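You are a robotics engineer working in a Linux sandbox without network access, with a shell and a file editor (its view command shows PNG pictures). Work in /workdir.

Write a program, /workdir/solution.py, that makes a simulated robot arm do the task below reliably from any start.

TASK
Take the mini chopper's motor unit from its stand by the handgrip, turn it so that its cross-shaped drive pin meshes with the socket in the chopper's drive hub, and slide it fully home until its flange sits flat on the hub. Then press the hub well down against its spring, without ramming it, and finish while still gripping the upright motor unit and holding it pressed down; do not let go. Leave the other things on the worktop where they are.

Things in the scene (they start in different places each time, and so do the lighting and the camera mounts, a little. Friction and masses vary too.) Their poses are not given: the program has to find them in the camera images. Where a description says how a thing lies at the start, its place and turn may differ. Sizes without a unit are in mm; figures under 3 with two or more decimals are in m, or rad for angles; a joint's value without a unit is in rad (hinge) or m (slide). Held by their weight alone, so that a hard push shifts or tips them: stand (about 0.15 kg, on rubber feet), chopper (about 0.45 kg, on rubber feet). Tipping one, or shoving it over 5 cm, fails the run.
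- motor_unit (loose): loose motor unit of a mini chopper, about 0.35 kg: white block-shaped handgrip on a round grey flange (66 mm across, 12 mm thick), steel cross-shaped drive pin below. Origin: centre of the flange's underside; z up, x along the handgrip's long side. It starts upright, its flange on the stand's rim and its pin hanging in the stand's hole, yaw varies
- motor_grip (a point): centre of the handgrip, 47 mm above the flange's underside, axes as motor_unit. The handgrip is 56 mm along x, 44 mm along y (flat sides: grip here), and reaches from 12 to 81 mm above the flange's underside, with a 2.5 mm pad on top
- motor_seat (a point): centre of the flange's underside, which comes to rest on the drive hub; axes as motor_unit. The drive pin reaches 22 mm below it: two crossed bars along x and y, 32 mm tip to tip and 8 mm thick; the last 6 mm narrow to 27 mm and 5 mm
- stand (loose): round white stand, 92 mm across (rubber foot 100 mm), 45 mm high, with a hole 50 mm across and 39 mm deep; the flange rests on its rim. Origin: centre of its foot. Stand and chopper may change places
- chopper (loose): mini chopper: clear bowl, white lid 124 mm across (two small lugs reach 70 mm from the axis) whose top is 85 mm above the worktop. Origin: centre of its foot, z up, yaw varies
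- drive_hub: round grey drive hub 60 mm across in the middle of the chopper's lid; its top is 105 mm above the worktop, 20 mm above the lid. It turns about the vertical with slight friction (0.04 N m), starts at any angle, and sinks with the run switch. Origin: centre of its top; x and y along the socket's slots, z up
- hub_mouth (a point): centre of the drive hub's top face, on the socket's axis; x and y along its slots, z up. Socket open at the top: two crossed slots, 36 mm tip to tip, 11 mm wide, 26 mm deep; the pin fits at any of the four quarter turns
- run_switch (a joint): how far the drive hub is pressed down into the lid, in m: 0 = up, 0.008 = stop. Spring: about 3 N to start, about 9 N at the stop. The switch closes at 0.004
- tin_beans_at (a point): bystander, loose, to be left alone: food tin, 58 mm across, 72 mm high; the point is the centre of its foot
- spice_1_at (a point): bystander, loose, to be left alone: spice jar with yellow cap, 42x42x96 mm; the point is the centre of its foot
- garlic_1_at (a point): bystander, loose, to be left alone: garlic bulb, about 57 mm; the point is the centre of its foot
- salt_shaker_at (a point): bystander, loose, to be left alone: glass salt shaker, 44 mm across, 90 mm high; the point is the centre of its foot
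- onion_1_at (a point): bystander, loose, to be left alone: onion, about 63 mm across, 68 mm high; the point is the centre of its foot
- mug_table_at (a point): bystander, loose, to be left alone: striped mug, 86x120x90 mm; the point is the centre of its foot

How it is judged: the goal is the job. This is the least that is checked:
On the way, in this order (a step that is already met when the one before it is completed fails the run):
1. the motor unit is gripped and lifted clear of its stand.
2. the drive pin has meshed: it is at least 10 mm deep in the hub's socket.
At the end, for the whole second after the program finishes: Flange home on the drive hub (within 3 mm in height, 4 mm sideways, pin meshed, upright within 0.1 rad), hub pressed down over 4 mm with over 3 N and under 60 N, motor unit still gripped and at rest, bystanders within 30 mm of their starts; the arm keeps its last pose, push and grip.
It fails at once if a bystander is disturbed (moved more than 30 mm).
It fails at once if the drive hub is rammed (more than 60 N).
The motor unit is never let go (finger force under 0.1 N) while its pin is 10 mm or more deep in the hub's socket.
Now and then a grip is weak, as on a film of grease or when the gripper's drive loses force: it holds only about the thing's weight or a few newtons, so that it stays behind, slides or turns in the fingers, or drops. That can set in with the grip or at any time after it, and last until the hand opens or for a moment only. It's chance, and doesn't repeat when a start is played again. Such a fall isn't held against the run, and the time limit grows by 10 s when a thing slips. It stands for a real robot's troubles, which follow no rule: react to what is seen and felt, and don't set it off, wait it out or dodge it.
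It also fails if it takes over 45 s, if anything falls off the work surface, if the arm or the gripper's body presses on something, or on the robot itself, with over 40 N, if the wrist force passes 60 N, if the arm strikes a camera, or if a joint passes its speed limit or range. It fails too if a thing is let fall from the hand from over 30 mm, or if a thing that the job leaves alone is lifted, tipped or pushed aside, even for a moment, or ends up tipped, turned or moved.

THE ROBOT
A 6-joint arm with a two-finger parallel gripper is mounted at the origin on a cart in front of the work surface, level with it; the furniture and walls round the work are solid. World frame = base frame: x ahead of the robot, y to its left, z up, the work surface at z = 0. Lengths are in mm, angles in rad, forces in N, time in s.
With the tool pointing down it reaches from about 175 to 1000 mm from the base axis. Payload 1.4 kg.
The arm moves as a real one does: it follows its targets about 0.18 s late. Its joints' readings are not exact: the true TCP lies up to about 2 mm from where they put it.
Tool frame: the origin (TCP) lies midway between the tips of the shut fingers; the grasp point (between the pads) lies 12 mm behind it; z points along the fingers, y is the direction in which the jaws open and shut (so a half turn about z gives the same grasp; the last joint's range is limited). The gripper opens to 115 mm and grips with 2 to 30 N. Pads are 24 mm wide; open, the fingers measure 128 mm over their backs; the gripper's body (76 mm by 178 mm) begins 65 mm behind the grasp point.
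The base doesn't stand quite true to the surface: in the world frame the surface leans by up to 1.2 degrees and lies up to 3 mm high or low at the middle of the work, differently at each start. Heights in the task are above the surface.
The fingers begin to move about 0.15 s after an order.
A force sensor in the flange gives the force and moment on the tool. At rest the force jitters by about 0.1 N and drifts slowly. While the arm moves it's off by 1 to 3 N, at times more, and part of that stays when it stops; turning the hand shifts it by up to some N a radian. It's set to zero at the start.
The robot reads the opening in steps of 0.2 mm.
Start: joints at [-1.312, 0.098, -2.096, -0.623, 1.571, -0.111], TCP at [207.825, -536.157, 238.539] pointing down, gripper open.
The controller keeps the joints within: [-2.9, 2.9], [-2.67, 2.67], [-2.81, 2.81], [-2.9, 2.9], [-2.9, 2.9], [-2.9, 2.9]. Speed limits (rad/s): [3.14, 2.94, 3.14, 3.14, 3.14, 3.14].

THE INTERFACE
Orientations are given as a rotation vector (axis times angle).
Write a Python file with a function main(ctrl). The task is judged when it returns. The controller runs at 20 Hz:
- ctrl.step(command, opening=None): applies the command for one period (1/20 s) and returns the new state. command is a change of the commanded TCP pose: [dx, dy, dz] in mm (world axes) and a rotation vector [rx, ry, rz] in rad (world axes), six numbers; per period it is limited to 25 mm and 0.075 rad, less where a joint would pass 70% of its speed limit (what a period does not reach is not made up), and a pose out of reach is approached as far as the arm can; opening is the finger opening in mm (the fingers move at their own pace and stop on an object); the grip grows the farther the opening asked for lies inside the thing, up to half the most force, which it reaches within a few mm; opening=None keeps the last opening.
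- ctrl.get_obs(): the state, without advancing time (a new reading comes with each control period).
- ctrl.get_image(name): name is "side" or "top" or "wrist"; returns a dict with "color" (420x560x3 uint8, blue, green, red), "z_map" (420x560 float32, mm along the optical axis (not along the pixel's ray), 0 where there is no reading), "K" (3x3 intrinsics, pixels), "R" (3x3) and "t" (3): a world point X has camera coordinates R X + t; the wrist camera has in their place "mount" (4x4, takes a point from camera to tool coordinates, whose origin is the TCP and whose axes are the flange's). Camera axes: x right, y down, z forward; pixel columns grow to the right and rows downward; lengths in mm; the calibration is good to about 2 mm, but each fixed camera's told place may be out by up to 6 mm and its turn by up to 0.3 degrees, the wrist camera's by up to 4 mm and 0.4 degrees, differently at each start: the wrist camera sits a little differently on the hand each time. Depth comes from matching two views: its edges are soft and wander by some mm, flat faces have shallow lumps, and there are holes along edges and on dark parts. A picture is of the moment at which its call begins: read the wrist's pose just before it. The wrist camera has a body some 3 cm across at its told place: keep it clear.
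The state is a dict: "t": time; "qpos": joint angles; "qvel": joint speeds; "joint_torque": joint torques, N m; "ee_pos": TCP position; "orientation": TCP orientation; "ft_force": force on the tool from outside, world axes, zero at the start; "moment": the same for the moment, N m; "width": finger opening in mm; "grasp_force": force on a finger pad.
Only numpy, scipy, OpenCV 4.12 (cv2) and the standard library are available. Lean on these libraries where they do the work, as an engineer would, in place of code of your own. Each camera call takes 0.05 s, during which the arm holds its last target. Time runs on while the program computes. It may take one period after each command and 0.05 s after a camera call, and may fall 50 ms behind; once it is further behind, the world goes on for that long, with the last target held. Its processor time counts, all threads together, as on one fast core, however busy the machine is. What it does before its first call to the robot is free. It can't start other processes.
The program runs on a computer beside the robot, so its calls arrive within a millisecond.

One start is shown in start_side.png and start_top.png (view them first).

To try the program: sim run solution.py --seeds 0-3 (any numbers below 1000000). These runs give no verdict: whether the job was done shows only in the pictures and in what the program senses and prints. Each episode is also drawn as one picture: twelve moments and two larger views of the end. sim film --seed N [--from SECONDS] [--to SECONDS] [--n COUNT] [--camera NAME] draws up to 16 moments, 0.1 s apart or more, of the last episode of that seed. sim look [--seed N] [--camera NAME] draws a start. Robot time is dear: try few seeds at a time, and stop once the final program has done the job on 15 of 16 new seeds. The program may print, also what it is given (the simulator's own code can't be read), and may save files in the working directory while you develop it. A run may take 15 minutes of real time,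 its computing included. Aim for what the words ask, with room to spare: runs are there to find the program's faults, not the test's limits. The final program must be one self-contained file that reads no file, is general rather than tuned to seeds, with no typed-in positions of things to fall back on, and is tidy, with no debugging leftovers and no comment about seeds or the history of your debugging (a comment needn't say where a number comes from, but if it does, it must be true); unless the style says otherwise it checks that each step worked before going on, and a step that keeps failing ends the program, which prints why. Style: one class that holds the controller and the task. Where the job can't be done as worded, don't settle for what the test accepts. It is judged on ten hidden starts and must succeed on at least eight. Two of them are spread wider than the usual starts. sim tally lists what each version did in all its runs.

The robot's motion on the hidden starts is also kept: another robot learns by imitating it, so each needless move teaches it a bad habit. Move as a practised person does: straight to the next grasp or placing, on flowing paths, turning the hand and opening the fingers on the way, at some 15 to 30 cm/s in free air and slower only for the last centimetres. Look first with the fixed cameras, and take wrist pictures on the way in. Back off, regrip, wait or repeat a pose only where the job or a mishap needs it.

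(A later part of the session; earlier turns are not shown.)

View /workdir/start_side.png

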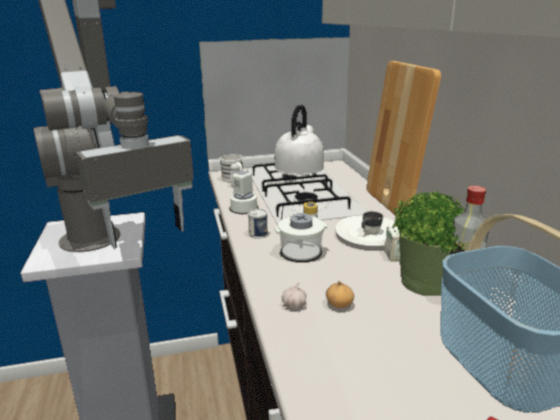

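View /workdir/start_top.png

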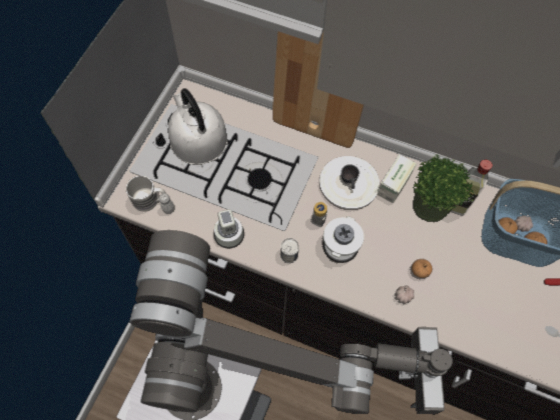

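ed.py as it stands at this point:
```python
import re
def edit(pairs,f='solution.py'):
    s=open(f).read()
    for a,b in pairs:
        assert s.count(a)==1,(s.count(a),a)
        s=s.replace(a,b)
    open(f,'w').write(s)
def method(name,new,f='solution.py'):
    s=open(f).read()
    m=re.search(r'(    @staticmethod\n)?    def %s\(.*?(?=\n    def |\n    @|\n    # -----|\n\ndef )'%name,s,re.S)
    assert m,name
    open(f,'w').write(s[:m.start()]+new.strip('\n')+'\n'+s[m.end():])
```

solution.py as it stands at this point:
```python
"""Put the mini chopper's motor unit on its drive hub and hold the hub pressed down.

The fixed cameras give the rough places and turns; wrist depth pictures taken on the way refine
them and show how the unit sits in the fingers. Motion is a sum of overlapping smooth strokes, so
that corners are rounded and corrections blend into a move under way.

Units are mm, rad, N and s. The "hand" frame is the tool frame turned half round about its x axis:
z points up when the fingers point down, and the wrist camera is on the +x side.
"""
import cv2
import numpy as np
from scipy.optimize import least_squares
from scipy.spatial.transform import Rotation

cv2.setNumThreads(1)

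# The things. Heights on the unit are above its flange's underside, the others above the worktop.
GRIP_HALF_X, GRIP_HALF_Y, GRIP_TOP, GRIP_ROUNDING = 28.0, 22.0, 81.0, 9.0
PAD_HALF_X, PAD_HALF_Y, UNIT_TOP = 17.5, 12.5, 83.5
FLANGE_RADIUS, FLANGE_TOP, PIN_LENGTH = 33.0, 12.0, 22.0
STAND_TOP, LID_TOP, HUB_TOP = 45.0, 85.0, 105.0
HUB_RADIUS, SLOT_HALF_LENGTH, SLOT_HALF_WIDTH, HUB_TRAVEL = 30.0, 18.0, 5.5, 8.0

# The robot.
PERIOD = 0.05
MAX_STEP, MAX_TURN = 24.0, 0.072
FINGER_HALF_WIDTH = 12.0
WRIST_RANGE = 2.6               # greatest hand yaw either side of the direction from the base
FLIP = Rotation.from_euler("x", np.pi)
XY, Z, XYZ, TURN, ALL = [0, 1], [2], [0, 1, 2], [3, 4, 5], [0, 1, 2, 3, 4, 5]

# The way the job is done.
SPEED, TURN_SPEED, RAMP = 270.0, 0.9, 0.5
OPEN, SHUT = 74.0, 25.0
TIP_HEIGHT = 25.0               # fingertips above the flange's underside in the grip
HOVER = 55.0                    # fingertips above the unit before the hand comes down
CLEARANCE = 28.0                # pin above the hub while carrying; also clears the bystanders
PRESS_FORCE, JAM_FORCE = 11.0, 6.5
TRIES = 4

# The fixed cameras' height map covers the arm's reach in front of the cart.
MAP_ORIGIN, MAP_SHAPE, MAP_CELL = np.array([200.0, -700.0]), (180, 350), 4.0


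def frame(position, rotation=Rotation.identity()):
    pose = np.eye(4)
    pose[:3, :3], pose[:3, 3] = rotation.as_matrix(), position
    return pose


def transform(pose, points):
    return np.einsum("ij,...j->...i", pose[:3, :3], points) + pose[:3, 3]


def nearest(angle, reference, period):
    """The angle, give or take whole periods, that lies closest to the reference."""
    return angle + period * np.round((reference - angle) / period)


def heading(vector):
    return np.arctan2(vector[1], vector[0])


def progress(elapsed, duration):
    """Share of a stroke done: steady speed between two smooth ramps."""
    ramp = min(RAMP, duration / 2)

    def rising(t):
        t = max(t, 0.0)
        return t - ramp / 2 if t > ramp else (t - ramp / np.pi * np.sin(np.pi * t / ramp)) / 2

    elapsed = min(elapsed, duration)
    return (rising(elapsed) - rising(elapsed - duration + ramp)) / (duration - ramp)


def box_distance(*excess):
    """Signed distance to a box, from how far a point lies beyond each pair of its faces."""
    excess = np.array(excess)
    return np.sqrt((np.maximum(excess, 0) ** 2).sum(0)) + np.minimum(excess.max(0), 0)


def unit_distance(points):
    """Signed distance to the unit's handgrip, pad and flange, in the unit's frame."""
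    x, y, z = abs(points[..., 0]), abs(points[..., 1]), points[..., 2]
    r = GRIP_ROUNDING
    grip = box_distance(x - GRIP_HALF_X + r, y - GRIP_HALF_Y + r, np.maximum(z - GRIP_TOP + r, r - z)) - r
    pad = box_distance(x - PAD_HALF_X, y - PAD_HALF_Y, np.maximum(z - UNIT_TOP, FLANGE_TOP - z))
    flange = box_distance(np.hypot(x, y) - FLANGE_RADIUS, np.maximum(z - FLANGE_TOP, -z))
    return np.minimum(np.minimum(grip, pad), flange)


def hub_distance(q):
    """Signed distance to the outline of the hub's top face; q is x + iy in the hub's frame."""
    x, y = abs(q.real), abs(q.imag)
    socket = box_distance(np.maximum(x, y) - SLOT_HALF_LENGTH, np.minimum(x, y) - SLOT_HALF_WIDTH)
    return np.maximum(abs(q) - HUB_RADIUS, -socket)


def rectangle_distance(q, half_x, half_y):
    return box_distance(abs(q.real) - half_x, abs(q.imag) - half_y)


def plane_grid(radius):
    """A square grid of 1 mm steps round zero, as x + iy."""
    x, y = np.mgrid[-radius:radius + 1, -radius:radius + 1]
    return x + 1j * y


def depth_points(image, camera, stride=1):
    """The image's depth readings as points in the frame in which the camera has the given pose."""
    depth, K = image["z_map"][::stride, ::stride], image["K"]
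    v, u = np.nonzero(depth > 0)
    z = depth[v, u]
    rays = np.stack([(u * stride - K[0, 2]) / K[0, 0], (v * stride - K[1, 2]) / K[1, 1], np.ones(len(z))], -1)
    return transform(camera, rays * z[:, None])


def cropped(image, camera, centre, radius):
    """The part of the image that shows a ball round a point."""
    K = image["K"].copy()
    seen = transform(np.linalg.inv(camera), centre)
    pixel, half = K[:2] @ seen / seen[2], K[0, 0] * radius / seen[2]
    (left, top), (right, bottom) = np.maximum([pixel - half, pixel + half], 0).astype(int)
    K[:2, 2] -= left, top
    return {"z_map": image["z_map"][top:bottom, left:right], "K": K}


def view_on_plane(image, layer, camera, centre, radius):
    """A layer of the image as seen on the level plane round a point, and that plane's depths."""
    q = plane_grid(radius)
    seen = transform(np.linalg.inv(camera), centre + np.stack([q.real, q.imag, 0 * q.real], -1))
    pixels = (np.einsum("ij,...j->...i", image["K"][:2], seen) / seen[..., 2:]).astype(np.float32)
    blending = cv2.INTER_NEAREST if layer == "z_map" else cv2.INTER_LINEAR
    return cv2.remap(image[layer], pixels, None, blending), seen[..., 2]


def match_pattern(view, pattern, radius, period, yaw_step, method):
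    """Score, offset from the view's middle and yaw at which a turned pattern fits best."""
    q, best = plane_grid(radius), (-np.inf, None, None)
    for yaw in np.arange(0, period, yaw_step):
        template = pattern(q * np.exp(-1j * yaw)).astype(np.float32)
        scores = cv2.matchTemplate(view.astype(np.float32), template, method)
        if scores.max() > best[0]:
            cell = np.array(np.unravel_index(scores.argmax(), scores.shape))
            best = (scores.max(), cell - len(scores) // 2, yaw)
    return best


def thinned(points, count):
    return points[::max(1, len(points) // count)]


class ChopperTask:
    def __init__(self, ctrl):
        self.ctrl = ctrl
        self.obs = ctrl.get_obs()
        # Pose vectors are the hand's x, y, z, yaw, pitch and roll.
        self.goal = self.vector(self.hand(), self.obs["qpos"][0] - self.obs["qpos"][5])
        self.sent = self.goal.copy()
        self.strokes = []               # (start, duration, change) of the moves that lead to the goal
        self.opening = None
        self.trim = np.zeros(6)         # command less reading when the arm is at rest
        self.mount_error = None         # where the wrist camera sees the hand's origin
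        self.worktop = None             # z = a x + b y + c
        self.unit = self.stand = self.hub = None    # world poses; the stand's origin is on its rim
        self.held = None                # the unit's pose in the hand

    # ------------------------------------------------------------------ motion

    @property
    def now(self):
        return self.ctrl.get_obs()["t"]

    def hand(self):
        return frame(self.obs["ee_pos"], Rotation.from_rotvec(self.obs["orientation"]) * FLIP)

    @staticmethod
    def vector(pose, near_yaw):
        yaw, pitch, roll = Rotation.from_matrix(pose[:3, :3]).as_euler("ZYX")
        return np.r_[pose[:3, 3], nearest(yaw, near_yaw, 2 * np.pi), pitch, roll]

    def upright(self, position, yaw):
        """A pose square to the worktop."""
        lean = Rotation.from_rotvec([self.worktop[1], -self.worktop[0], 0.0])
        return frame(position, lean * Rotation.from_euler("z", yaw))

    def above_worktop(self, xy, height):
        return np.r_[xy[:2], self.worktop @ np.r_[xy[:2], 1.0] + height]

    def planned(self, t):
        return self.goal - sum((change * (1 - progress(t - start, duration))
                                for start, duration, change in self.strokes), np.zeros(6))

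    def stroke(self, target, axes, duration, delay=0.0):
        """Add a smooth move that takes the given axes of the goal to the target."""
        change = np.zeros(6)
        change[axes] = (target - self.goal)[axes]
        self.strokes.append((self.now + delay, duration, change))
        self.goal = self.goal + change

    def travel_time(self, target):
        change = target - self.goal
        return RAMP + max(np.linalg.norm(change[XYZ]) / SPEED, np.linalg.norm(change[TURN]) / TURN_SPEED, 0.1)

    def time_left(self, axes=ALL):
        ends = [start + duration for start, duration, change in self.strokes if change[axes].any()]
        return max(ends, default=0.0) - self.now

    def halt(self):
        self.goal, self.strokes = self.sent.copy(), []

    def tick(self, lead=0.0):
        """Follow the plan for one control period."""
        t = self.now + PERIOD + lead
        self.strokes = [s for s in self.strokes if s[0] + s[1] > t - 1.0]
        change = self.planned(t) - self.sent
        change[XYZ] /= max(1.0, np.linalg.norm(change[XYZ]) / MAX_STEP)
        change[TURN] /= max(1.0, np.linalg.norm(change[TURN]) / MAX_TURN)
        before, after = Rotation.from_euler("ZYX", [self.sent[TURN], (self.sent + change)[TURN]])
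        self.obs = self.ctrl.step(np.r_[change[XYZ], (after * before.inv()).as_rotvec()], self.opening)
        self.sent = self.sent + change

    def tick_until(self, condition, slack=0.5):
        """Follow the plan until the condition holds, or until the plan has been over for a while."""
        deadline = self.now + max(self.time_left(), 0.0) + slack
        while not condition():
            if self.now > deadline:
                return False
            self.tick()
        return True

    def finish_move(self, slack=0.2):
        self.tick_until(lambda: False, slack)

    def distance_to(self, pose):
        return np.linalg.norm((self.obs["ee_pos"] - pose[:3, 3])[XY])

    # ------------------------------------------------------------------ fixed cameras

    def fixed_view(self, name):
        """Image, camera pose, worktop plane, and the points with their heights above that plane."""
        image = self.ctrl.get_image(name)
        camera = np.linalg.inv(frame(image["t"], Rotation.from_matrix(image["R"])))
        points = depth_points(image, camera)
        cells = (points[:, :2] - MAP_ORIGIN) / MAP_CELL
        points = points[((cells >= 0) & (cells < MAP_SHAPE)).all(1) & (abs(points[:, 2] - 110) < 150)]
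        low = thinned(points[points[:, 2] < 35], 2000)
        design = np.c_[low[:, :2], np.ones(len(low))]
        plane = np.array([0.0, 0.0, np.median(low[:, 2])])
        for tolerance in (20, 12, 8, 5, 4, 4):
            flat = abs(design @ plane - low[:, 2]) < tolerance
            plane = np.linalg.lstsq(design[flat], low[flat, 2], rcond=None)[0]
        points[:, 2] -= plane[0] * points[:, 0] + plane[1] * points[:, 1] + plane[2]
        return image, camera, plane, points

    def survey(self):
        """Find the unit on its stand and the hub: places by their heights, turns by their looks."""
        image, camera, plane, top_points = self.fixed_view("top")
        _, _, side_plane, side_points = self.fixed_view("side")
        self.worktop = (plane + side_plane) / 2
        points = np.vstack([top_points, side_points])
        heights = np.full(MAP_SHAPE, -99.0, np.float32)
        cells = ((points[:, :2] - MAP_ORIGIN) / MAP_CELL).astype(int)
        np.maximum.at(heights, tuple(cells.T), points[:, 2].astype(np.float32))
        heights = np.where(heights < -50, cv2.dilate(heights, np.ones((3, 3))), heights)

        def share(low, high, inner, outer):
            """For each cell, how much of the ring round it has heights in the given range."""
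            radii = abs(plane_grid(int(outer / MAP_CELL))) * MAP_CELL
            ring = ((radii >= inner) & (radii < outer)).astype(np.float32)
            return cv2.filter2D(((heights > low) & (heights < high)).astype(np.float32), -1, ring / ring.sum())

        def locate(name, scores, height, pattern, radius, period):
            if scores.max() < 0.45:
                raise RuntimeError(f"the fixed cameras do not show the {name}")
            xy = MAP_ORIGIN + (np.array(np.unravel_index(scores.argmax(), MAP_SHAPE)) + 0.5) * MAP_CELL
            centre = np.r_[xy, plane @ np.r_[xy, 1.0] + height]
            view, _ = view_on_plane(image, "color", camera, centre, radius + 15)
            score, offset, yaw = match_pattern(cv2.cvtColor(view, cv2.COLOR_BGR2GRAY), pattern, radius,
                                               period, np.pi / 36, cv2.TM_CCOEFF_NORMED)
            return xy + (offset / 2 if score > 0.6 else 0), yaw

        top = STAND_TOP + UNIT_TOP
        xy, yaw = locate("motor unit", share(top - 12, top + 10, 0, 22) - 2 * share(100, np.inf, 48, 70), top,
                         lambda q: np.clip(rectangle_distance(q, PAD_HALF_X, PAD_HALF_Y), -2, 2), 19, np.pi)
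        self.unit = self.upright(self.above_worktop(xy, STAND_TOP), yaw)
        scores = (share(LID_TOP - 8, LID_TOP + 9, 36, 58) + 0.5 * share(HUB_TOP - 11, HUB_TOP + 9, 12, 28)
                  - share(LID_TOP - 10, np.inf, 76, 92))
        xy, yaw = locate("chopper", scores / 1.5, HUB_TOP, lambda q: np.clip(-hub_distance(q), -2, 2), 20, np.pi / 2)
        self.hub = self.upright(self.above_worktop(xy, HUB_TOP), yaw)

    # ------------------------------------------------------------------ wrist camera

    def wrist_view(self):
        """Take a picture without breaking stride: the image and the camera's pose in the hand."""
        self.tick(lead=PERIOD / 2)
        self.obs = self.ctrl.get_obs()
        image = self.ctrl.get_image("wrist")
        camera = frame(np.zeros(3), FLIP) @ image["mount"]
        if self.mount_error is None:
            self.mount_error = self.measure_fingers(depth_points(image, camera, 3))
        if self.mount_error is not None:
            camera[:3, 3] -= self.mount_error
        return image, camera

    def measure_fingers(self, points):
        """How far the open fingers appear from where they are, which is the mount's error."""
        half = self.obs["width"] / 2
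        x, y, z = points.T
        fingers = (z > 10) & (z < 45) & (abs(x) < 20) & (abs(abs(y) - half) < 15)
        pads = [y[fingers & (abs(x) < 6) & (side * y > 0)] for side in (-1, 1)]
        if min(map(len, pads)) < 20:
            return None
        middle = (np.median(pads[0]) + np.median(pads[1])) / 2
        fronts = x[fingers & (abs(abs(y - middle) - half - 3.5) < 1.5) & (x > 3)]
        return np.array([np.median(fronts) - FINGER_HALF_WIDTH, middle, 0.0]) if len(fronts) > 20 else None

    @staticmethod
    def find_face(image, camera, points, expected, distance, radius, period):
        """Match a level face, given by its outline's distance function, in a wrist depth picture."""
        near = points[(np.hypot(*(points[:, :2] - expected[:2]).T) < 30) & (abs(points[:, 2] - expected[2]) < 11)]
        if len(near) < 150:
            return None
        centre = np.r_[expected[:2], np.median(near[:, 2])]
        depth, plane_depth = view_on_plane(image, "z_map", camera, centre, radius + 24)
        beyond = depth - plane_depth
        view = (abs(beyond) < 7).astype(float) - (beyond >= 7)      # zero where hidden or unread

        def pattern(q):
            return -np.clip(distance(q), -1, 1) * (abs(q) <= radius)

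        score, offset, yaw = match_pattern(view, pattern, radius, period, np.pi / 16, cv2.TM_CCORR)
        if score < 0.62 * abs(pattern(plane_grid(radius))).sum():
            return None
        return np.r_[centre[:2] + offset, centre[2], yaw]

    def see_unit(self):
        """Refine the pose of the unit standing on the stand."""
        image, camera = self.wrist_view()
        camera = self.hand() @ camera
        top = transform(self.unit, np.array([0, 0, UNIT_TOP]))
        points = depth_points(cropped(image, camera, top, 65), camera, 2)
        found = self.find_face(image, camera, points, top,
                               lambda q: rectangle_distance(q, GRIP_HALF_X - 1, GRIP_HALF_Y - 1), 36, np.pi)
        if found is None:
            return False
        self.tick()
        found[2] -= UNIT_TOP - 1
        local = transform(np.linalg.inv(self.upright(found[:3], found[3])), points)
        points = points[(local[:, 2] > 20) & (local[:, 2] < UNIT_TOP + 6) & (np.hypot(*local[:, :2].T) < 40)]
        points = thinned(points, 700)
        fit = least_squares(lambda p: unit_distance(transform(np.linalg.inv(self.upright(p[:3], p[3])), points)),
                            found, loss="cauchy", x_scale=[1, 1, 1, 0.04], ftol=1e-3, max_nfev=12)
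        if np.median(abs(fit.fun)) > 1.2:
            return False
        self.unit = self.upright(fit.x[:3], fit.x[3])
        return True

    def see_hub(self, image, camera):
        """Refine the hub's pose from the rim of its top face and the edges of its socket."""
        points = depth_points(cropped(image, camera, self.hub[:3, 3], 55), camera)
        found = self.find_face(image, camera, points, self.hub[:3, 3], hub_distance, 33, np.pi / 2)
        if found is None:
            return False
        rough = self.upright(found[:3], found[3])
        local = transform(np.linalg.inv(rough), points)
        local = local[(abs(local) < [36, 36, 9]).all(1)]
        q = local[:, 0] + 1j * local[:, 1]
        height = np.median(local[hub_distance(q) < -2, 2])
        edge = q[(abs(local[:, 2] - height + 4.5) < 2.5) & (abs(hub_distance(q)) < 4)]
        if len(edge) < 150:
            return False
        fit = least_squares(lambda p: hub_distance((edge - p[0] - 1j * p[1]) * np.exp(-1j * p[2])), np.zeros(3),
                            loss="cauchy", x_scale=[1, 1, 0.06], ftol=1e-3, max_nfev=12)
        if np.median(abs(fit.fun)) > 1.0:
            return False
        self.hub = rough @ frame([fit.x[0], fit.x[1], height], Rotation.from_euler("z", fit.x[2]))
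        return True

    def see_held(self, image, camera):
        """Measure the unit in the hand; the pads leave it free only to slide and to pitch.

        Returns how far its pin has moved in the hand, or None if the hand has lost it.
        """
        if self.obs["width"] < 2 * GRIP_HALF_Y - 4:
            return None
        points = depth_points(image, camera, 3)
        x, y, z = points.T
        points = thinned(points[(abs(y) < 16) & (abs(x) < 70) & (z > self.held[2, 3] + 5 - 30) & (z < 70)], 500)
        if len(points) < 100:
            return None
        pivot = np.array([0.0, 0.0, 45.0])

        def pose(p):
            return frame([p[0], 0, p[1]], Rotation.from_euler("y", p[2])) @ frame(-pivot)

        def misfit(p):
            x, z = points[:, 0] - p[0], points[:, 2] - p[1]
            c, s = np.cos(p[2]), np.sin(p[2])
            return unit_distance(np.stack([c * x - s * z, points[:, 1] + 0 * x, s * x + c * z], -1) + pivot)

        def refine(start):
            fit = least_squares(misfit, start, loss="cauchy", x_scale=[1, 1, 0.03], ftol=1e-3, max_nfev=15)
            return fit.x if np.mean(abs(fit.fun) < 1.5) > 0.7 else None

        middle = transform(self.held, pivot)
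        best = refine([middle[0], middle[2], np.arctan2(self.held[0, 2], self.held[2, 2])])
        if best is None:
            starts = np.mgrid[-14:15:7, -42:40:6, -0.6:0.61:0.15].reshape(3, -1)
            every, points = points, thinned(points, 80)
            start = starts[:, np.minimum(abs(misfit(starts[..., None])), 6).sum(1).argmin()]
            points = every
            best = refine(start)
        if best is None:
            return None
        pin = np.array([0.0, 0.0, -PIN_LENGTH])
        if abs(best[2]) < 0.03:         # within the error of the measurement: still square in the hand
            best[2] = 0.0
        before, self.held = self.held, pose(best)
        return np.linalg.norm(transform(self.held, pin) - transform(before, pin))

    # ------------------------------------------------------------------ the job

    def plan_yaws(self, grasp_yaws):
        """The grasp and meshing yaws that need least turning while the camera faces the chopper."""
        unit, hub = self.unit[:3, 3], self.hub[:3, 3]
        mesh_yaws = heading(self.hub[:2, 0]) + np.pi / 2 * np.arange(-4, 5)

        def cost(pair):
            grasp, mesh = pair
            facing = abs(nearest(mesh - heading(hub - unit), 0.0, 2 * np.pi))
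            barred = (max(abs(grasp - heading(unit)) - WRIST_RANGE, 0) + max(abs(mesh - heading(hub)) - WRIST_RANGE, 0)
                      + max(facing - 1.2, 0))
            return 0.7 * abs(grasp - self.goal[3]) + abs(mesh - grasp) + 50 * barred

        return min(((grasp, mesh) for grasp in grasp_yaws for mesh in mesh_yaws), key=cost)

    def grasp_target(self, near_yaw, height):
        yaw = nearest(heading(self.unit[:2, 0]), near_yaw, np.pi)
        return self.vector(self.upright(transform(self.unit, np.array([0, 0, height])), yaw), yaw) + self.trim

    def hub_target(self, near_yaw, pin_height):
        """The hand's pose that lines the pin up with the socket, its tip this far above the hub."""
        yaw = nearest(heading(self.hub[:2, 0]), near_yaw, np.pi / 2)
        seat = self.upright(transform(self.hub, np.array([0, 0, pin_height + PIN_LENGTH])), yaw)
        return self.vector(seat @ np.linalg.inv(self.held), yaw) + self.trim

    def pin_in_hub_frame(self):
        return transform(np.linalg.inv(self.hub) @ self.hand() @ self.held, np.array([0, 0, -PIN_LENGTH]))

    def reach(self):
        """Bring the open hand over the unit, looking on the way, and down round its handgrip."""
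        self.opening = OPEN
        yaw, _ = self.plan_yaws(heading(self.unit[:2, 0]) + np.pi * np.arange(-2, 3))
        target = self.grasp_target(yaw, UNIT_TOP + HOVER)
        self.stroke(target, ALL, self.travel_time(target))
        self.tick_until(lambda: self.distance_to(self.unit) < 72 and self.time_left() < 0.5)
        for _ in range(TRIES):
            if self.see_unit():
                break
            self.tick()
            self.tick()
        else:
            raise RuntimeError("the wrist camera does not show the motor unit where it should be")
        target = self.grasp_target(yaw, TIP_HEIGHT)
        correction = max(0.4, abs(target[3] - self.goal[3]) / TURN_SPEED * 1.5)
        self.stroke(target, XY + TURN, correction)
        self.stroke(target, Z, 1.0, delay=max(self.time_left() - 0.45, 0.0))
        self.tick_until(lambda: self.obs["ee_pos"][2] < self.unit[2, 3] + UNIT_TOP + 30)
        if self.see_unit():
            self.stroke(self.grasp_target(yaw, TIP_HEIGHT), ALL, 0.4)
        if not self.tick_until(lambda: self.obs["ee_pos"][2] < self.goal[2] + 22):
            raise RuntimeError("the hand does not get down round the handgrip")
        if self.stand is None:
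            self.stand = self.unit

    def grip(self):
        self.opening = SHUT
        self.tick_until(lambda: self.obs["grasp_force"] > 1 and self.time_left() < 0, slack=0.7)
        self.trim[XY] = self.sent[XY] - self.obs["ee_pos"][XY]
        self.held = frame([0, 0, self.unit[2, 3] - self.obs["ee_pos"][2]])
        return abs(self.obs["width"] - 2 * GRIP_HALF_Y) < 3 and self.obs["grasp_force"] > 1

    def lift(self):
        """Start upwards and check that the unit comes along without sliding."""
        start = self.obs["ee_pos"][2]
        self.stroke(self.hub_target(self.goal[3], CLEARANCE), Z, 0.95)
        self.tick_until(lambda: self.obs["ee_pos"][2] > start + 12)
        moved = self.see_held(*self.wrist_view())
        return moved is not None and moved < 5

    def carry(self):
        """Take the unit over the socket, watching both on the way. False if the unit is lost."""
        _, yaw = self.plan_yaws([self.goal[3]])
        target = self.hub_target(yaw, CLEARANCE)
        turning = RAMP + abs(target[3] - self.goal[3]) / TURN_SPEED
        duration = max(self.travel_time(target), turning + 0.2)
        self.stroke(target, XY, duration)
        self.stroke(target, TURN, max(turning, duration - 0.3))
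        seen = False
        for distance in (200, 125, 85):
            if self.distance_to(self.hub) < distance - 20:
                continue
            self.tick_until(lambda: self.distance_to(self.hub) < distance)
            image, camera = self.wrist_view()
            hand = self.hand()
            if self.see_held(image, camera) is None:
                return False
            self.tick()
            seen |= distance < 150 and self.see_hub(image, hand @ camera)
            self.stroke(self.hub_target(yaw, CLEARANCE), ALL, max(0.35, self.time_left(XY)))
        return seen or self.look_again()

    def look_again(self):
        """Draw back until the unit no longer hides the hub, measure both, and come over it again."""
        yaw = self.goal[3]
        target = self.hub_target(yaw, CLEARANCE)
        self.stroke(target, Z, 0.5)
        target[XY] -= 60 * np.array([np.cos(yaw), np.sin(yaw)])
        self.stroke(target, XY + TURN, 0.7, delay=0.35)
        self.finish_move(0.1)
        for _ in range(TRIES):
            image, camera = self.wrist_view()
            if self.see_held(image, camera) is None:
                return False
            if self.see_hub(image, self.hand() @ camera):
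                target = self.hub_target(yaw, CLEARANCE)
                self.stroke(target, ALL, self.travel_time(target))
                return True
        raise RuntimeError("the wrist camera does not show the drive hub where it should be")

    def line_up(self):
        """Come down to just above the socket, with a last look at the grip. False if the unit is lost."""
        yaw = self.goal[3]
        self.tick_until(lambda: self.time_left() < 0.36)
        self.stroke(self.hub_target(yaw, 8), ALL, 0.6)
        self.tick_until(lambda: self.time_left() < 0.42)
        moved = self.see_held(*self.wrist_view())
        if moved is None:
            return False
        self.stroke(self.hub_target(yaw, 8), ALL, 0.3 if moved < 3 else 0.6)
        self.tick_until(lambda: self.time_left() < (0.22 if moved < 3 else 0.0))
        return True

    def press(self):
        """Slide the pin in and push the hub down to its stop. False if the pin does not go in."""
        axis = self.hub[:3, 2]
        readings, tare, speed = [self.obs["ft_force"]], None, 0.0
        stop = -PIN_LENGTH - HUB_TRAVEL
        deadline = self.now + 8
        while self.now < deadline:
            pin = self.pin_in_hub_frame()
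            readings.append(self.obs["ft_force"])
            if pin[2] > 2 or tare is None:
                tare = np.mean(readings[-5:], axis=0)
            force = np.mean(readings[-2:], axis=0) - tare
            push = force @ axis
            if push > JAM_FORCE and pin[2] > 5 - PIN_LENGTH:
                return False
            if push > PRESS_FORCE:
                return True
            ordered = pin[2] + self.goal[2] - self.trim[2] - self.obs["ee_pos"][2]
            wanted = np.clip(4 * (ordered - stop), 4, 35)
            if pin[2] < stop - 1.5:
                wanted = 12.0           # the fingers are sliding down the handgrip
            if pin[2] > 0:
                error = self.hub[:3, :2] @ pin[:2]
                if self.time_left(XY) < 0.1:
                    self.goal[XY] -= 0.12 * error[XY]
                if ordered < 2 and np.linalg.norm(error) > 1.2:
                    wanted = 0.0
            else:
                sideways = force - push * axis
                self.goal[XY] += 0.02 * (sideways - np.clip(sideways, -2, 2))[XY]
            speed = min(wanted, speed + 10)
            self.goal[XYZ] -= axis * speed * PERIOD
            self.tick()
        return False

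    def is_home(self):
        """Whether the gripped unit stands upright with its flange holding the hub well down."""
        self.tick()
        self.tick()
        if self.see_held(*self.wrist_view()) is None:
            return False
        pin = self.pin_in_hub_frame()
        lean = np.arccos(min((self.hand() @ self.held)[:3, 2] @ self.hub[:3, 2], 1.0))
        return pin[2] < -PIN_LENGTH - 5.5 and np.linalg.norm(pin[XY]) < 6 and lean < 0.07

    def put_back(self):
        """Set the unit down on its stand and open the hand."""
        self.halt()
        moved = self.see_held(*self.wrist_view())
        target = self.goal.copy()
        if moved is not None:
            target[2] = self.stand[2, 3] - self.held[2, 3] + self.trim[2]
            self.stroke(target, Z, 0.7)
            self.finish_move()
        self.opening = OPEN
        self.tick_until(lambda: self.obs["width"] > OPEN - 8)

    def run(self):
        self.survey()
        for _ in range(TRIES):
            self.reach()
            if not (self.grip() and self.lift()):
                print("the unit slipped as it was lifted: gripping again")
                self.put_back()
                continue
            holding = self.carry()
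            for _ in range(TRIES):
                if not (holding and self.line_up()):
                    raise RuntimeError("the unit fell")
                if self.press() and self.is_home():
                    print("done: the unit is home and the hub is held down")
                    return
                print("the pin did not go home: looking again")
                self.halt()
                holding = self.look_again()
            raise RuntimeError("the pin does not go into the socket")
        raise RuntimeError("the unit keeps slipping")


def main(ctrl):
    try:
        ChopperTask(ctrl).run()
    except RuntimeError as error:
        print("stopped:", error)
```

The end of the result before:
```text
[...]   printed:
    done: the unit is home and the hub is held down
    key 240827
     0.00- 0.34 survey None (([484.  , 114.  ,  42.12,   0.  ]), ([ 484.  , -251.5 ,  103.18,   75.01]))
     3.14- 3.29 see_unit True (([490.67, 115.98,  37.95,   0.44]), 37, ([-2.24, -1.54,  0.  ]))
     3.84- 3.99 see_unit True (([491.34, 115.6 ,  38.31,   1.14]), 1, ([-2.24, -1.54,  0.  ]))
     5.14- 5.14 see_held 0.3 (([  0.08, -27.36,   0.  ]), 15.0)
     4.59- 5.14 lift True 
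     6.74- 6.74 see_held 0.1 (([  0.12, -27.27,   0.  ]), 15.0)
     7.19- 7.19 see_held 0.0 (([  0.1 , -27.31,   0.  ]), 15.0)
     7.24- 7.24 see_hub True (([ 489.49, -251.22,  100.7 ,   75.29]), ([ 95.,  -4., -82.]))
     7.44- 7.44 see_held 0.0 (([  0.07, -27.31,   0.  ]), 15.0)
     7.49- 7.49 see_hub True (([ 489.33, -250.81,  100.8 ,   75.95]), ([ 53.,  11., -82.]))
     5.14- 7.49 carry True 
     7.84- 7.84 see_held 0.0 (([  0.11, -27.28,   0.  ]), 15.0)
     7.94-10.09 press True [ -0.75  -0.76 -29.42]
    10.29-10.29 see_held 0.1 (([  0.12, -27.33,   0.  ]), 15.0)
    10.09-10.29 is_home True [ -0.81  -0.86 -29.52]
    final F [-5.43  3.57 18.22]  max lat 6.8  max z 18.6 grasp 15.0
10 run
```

```bash
cd /workdir; sim film --seed 2 --from 3.7 --to 5.9 --n 16 --camera wrist;  sim film --seed 2 --from 3.7 --to 5.9 --n 16 --camera side; ls -t pics | head -3
```

```text
picture: /workdir/pics/part_0_2.png
picture: /workdir/pics/part_1_2.png
part_1_2.png
part_0_2.png
film_27_11.png
```

View /workdir/pics/part_0_2.png

View /workdir/pics/part_1_2.png

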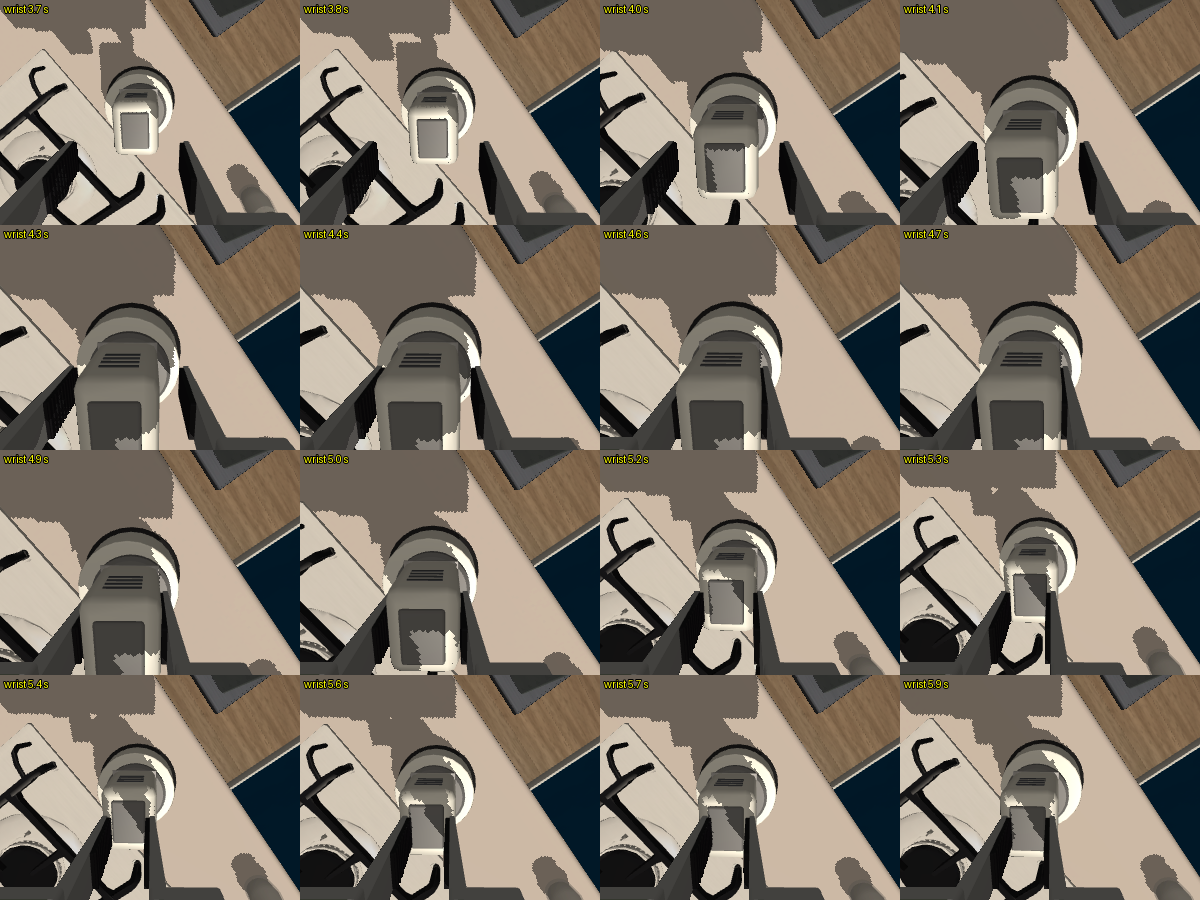

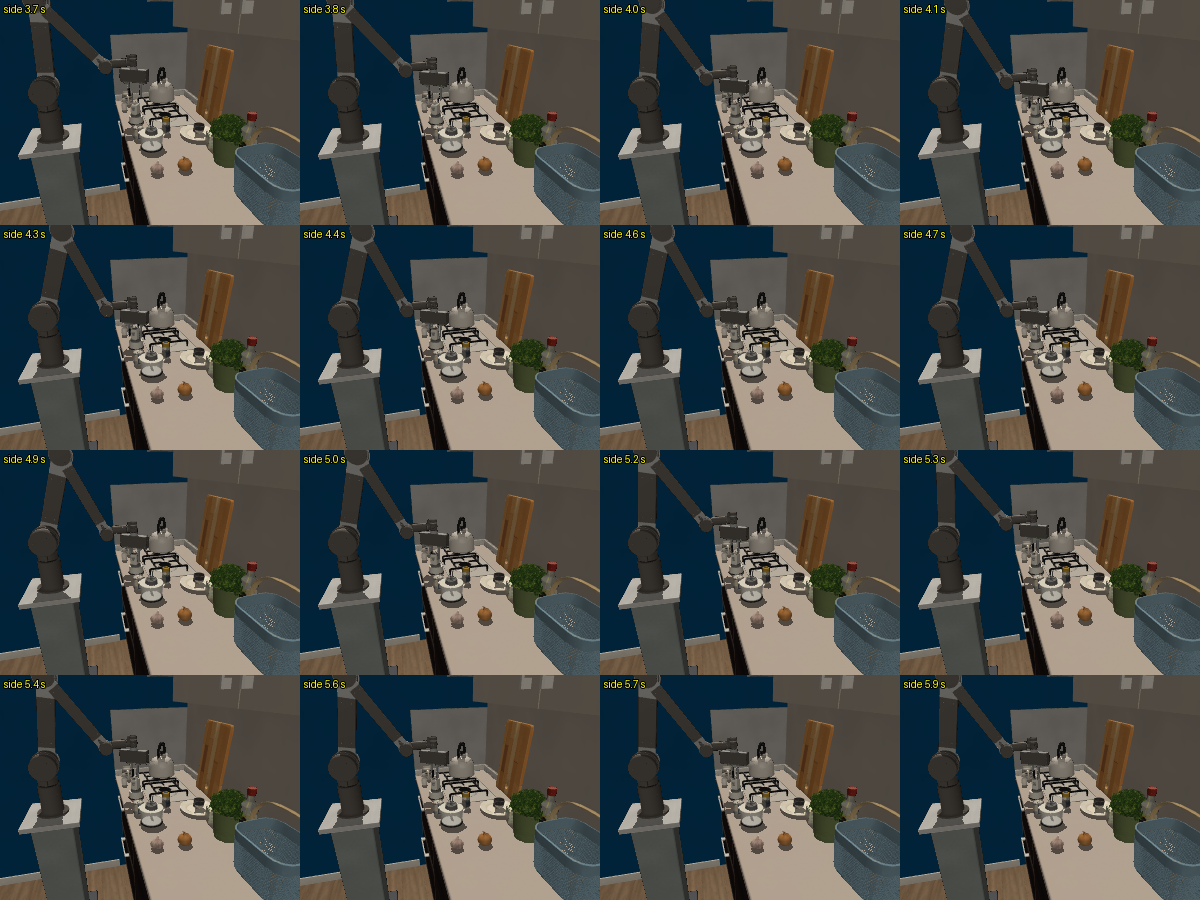

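```bash
cd /workdir; cat > e2.py <<'E'
from ed import *
edit([('        self.trim = np.zeros(6)         # command less reading when the arm is at rest\n',''),
('yaw), yaw) + self.trim','yaw), yaw)'),('self.held), yaw) + self.trim','self.held), yaw)'),
('OPEN, SHUT = 74.0, 25.0','OPEN, SHUT = 74.0, 34.0'),
('''            if push > PRESS_FORCE:
                return True
            ordered = pin[2] + self.goal[2] - self.trim[2] - self.obs["ee_pos"][2]
            wanted = np.clip(4 * (ordered - stop), 4, 35)
''','''            if push > PRESS_FORCE + (0 if pin[2] < stop + 1.5 else 5):
                return True
            coming = pin[2] - speed * LAG
            wanted = np.clip(5 * (coming - stop), 5, 38)
'''),
('ordered < 2 and np.linalg.norm(error) > 1.2','coming < 2 and np.linalg.norm(error) > 1.5'),
('PERIOD = 0.05\n','PERIOD, LAG = 0.05, 0.18\n'),
('PRESS_FORCE, JAM_FORCE = 11.0','PRESS_FORCE, JAM_FORCE = 10.5'),
('''        self.goal, self.strokes = self.sent.copy(), []
''','''        self.goal, self.strokes = self.sent.copy(), []

    def lower_gently(self, target, speed=70.0):
        """Move down to the target, stopping early on meeting something."""
        self.stroke(target, ALL, 0.4 + np.linalg.norm((target - self.goal)[XYZ]) / speed)
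        free = self.obs["ft_force"][2]
        if self.tick_until(lambda: self.obs["ft_force"][2] > free + TOUCH_FORCE, slack=LAG):
            self.halt()
            self.goal[2] = self.obs["ee_pos"][2]
'''),
('PRESS_FORCE, JAM_FORCE = 10.5, 6.5','PRESS_FORCE, JAM_FORCE, TOUCH_FORCE = 10.5, 6.5, 7.0'),
('''        if self.obs["width"] < 2 * GRIP_HALF_Y - 4:
            return None
''','''        if not self.gripping():
            return None
'''),
('''    def distance_to(self''','''    def gripping(self):
        return self.obs["width"] > 2 * GRIP_HALF_Y - 3 and self.obs["grasp_force"] > 0.1

    def distance_to(self'''),
])
method('reach','''
    def reach(self):
        """Bring the open hand over the unit."""
        self.opening = OPEN
        yaw, _ = self.plan_yaws(heading(self.unit[:2, 0]) + np.pi * np.arange(-2, 3))
        target = self.grasp_target(yaw, UNIT_TOP + HOVER)
        self.stroke(target, ALL, self.travel_time(target))
        self.tick_until(lambda: self.distance_to(self.unit) < 72 and self.time_left() < 0.5)

    def descend(self):
        """Come down round the handgrip, looking on the way. False if the unit is not there."""
        yaw = self.goal[3]
        above = self.obs["ee_pos"][2] - self.unit[2, 3] - UNIT_TOP
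        if above > -15 and not any(self.see_unit() for _ in range(TRIES)):
            return False
        target = self.grasp_target(yaw, TIP_HEIGHT)
        self.stroke(target, XY + TURN, max(0.4, 1.5 * abs(target[3] - yaw) / TURN_SPEED))
        self.stroke(target, Z, 1.0 if above > 0 else 0.7,
                    delay=max(self.time_left() - (0.45 if above > 35 else 0.1), 0.0))
        free = self.obs["ft_force"][2]

        def down_to(height):
            level = self.unit[2, 3] + height
            self.tick_until(lambda: self.obs["ee_pos"][2] < level or self.obs["ft_force"][2] > free + TOUCH_FORCE)
            return self.obs["ee_pos"][2] < level

        if above > 35 and down_to(UNIT_TOP + 30) and self.see_unit():
            self.stroke(self.grasp_target(yaw, TIP_HEIGHT), ALL, 0.4)
        return down_to(TIP_HEIGHT + 22)
''')
method('grip','''
    def grip(self):
        self.opening = SHUT
        self.tick_until(lambda: self.gripping() and self.time_left() < 0, slack=0.7)
        self.held = frame([0, 0, self.unit[2, 3] - self.obs["ee_pos"][2]])
        return self.gripping() and self.obs["width"] < 2 * GRIP_HALF_Y + 3
''')
method('lift','''
    def lift(self):
        """Start upwards and check that the unit comes along in a firm grip."""
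        start = self.obs["ee_pos"][2]
        self.stroke(self.hub_target(self.goal[3], CLEARANCE), Z, 0.95)
        self.tick_until(lambda: self.obs["ee_pos"][2] > start + 5)
        moved = self.see_held(*self.wrist_view())
        return moved is not None and moved < 3.5 and self.obs["grasp_force"] > 8
''')
method('put_back','''
    def put_back(self):
        """Stop, set the unit down again if it is still in the fingers, and open the hand."""
        self.halt()
        self.finish_move(LAG)
        if self.see_held(*self.wrist_view()) is not None:
            if (self.hand() @ self.held)[2, 3] > self.unit[2, 3] + 2:
                self.lower_gently(self.vector(self.unit @ np.linalg.inv(self.held), self.goal[3]))
        self.opening = OPEN
        self.tick_until(lambda: self.obs["width"] > OPEN - 12)
''')
method('run','''
    def run(self):
        self.survey()
        self.stand = self.unit
        self.reach()
        for _ in range(TRIES):
            if not self.descend():
                raise RuntimeError("lost")
            if not (self.grip() and self.lift()):
                print("the unit slipped as it was lifted: gripping again")
                self.put_back()
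                continue
            holding = self.carry()
            for _ in range(TRIES):
                if not (holding and self.line_up()):
                    self.halt(); self.finish_move(1.5); self.ctrl.get_image("top"); self.ctrl.get_image("side")
                    raise RuntimeError("the unit fell")
                if self.press() and self.is_home():
                    print("done: the unit is home and the hub is held down")
                    return
                print("the pin did not go home: looking again")
                self.halt()
                holding = self.look_again()
            raise RuntimeError("the pin does not go into the socket")
        raise RuntimeError("the unit keeps slipping")
''')
edit([('reach grip lift','reach descend grip lift')],'harness.txt')
E
python3 e2.py
cat > hook.txt <<'E'

def weak(ev,delay,dur,op_weak):
    st={}
    def h(s,op):
        t0=[t for e,t in s.ev if e==ev]
        if not t0 or st.get('over'): return op
        t=s.c.get_obs()['t']-t0[0]
        if t<delay: return op
        if t>delay+dur or (op is not None and op>60): st['over']=1; return op
        return op_weak
    return h
E
mk(){ (cat solution.py harness.txt hook.txt; echo "HOOK=$1") > dev.py; }
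mk "weak('lift',0,99,43.75)"; sim run dev.py --seeds 2 | grep -v drawn
mk "weak('press',0.5,99,43.4)"; sim run dev.py --seeds 3 | grep -v drawn
mk "weak('carry',0.7,99,46)"; sim run dev.py --seeds 4-7 | grep -v -e see_ 
```

```text
seed 2: ran (10.92 s, 0.07 s of it while the program computed)
  peaks (forces smoothed over 0.04 s; joint_speed as a share of its limit): {'wrist_N': 13.71, 'joint_speed': 0.34}
  printed:
    done: the unit is home and the hub is held down
    key 225295
     0.00- 0.17 survey None (([493.5 ,  79.  ,  51.27,  50.  ]), ([ 522.5 , -253.  ,  105.01,   75.01]))
     0.17- 2.87 reach None 
     2.87- 3.02 see_unit True (([490.52,  82.72,  44.42,  53.47]), 34, ([-1.91, -1.08,  0.  ]))
     3.62- 3.77 see_unit True (([490.95,  82.14,  44.46,  53.62]), 1, ([-1.91, -1.08,  0.  ]))
     2.87- 3.92 descend True 
     3.92- 4.32 grip True 
     4.82- 4.82 see_held 0.2 (([  0.18, -26.95,   0.  ]), 11.3)
     4.32- 4.82 lift True 
     5.87- 5.87 see_held 0.2 (([  0.17, -26.78,   0.  ]), 11.3)
     6.17- 6.17 see_held 0.1 (([  0.12, -26.88,   0.  ]), 11.3)
     6.22- 6.22 see_hub True (([ 516.31, -252.77,   99.86,   73.95]), ([ 71.,  21., -82.]))
     6.32- 6.32 see_held 0.0 (([  0.13, -26.89,   0.  ]), 11.3)
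     6.37- 6.37 see_hub True (([ 516.12, -252.6 ,  100.06,   72.82]), ([ 37.,   7., -82.]))
     4.82- 6.37 carry True 
     6.67- 6.67 see_held 0.0 (([  0.15, -26.88,   0.  ]), 11.4)
     6.37- 6.77 line_up True 
     6.77- 8.37 press True [ -1.23  -1.36 -29.7 ]
     8.57- 8.57 see_held 0.1 (([  0.2 , -26.83,   0.  ]), 11.9)
     8.37- 8.57 is_home True [ -1.35  -1.82 -29.69]
    final F [-5.41  1.61 15.61]  max lat 5.8  max z 16.0 grasp 11.9
1 run
seed 3: ran (10.51 s, 0.36 s of it while the program computed)
  peaks (forces smoothed over 0.04 s; joint_speed as a share of its limit): {'wrist_N': 14.4, 'joint_speed': 0.18}
  printed:
    done: the unit is home and the hub is held down
    key 240620
     0.00- 0.46 survey None (([ 542.  , -227.5 ,   37.88,   35.01]), ([490.  ,  66.  ,  97.77,  35.01]))
     0.46- 2.61 reach None 
     2.61- 2.76 see_unit True (([ 541.93, -220.58,   42.35,   35.68]), 40, ([ 1.27, -0.72,  0.  ]))
     3.26- 3.41 see_unit True (([ 542.12, -221.31,   42.26,   35.37]), 1, ([ 1.27, -0.72,  0.  ]))
     2.61- 3.61 descend True 
     3.61- 4.01 grip True 
     4.51- 4.51 see_held 0.2 (([  0.03, -26.29,   0.  ]), 15.0)
     4.01- 4.51 lift True 
     5.41- 5.41 see_held 0.1 (([  0.05, -26.23,   0.  ]), 15.0)
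     5.66- 5.66 see_held 0.1 (([  0.1 , -26.18,   0.  ]), 15.0)
     5.71- 5.71 see_hub True (([486.64,  71.05, 103.75,  34.56]), ([ 34.,  80., -71.]))
     5.86- 5.86 see_held 0.1 (([  0.03, -26.18,   0.  ]), 15.0)
     5.91- 5.91 see_hub True (([486.86,  71.14, 103.65,  34.04]), ([ 14.,  35., -71.]))
     4.51- 5.91 carry True 
     6.21- 6.21 see_held 0.1 (([  0.08, -26.22,   0.  ]), 15.0)
     5.91- 6.31 line_up True 
     6.31- 7.96 press True [  1.11  -0.26 -30.39]
     8.16- 8.16 see_held 0.0 (([  0.12, -26.21,   0.  ]), 15.0)
     7.96- 8.16 is_home True [  1.67  -0.56 -30.42]
    final F [-6.97 -1.06 16.7 ]  max lat 7.4  max z 17.2 grasp 15.0
1 run
seed 4: ran (9.46 s, 0.21 s of it while the program computed)
  peaks (forces smoothed over 0.04 s; joint_speed as a share of its limit): {'wrist_N': 4.15, 'joint_speed': 0.18}
  printed:
    stopped: the unit fell
    key 231482
     0.00- 0.31 survey None (([ 468.  , -328.  ,   47.41,  115.01]), ([487.5 , 182.  , 108.06,  30.  ]))
     0.31- 1.76 reach None 
     1.76- 2.81 descend True 
     2.81- 3.21 grip True 
     3.21- 3.71 lift True 
     3.71- 5.46 carry False 
seed 5: ran (10.44 s, 0.44 s of it while the program computed)
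  peaks (forces smoothed over 0.04 s; joint_speed as a share of its limit): {'wrist_N': 4.67, 'joint_speed': 0.42}
  printed:
    stopped: the unit fell
    key 227946
     0.00- 0.54 survey None (([488.5 ,  65.  ,  48.96,  45.  ]), ([ 613.5, -174. ,  104.3,   15. ]))
     0.54- 3.19 reach None 
     3.19- 4.24 descend True 
     4.24- 4.64 grip True 
     4.64- 5.14 lift True 
     5.14- 6.44 carry False 
seed 6: ran (10.17 s, 0.27 s of it while the program computed)
  peaks (forces smoothed over 0.04 s; joint_speed as a share of its limit): {'wrist_N': 6.74, 'joint_speed': 0.23}
  printed:
    stopped: the unit fell
    key 263163
     0.00- 0.37 survey None (([495.  ,  88.5 ,  54.24, 175.01]), ([ 494.5, -183.5,  112.8,   45. ]))
     0.37- 3.12 reach None 
     3.12- 4.17 descend True 
     4.17- 4.57 grip True 
     4.57- 5.07 lift True 
     5.07- 6.17 carry False 
seed 7: ran (10.37 s, 0.42 s of it while the program computed)
  peaks (forces smoothed over 0.04 s; joint_speed as a share of its limit): {'wrist_N': 4.86, 'joint_speed': 0.22}
  printed:
    stopped: the unit fell
    key 231098
     0.00- 0.52 survey None (([500.5 ,  93.  ,  49.14,   4.99]), ([ 542.5 , -263.  ,  102.66,   45.  ]))
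     0.52- 3.27 reach None 
     3.27- 4.32 descend True 
     4.32- 4.72 grip True 
     4.72- 5.22 lift True 
     5.22- 6.37 carry False 
seed 4 drawn, picture: /workdir/pics/film_33_4.png
seed 5 drawn, picture: /workdir/pics/film_33_5.png
seed 6 drawn, picture: /workdir/pics/film_33_6.png
seed 7 drawn, picture: /workdir/pics/film_33_7.png
4 run
```

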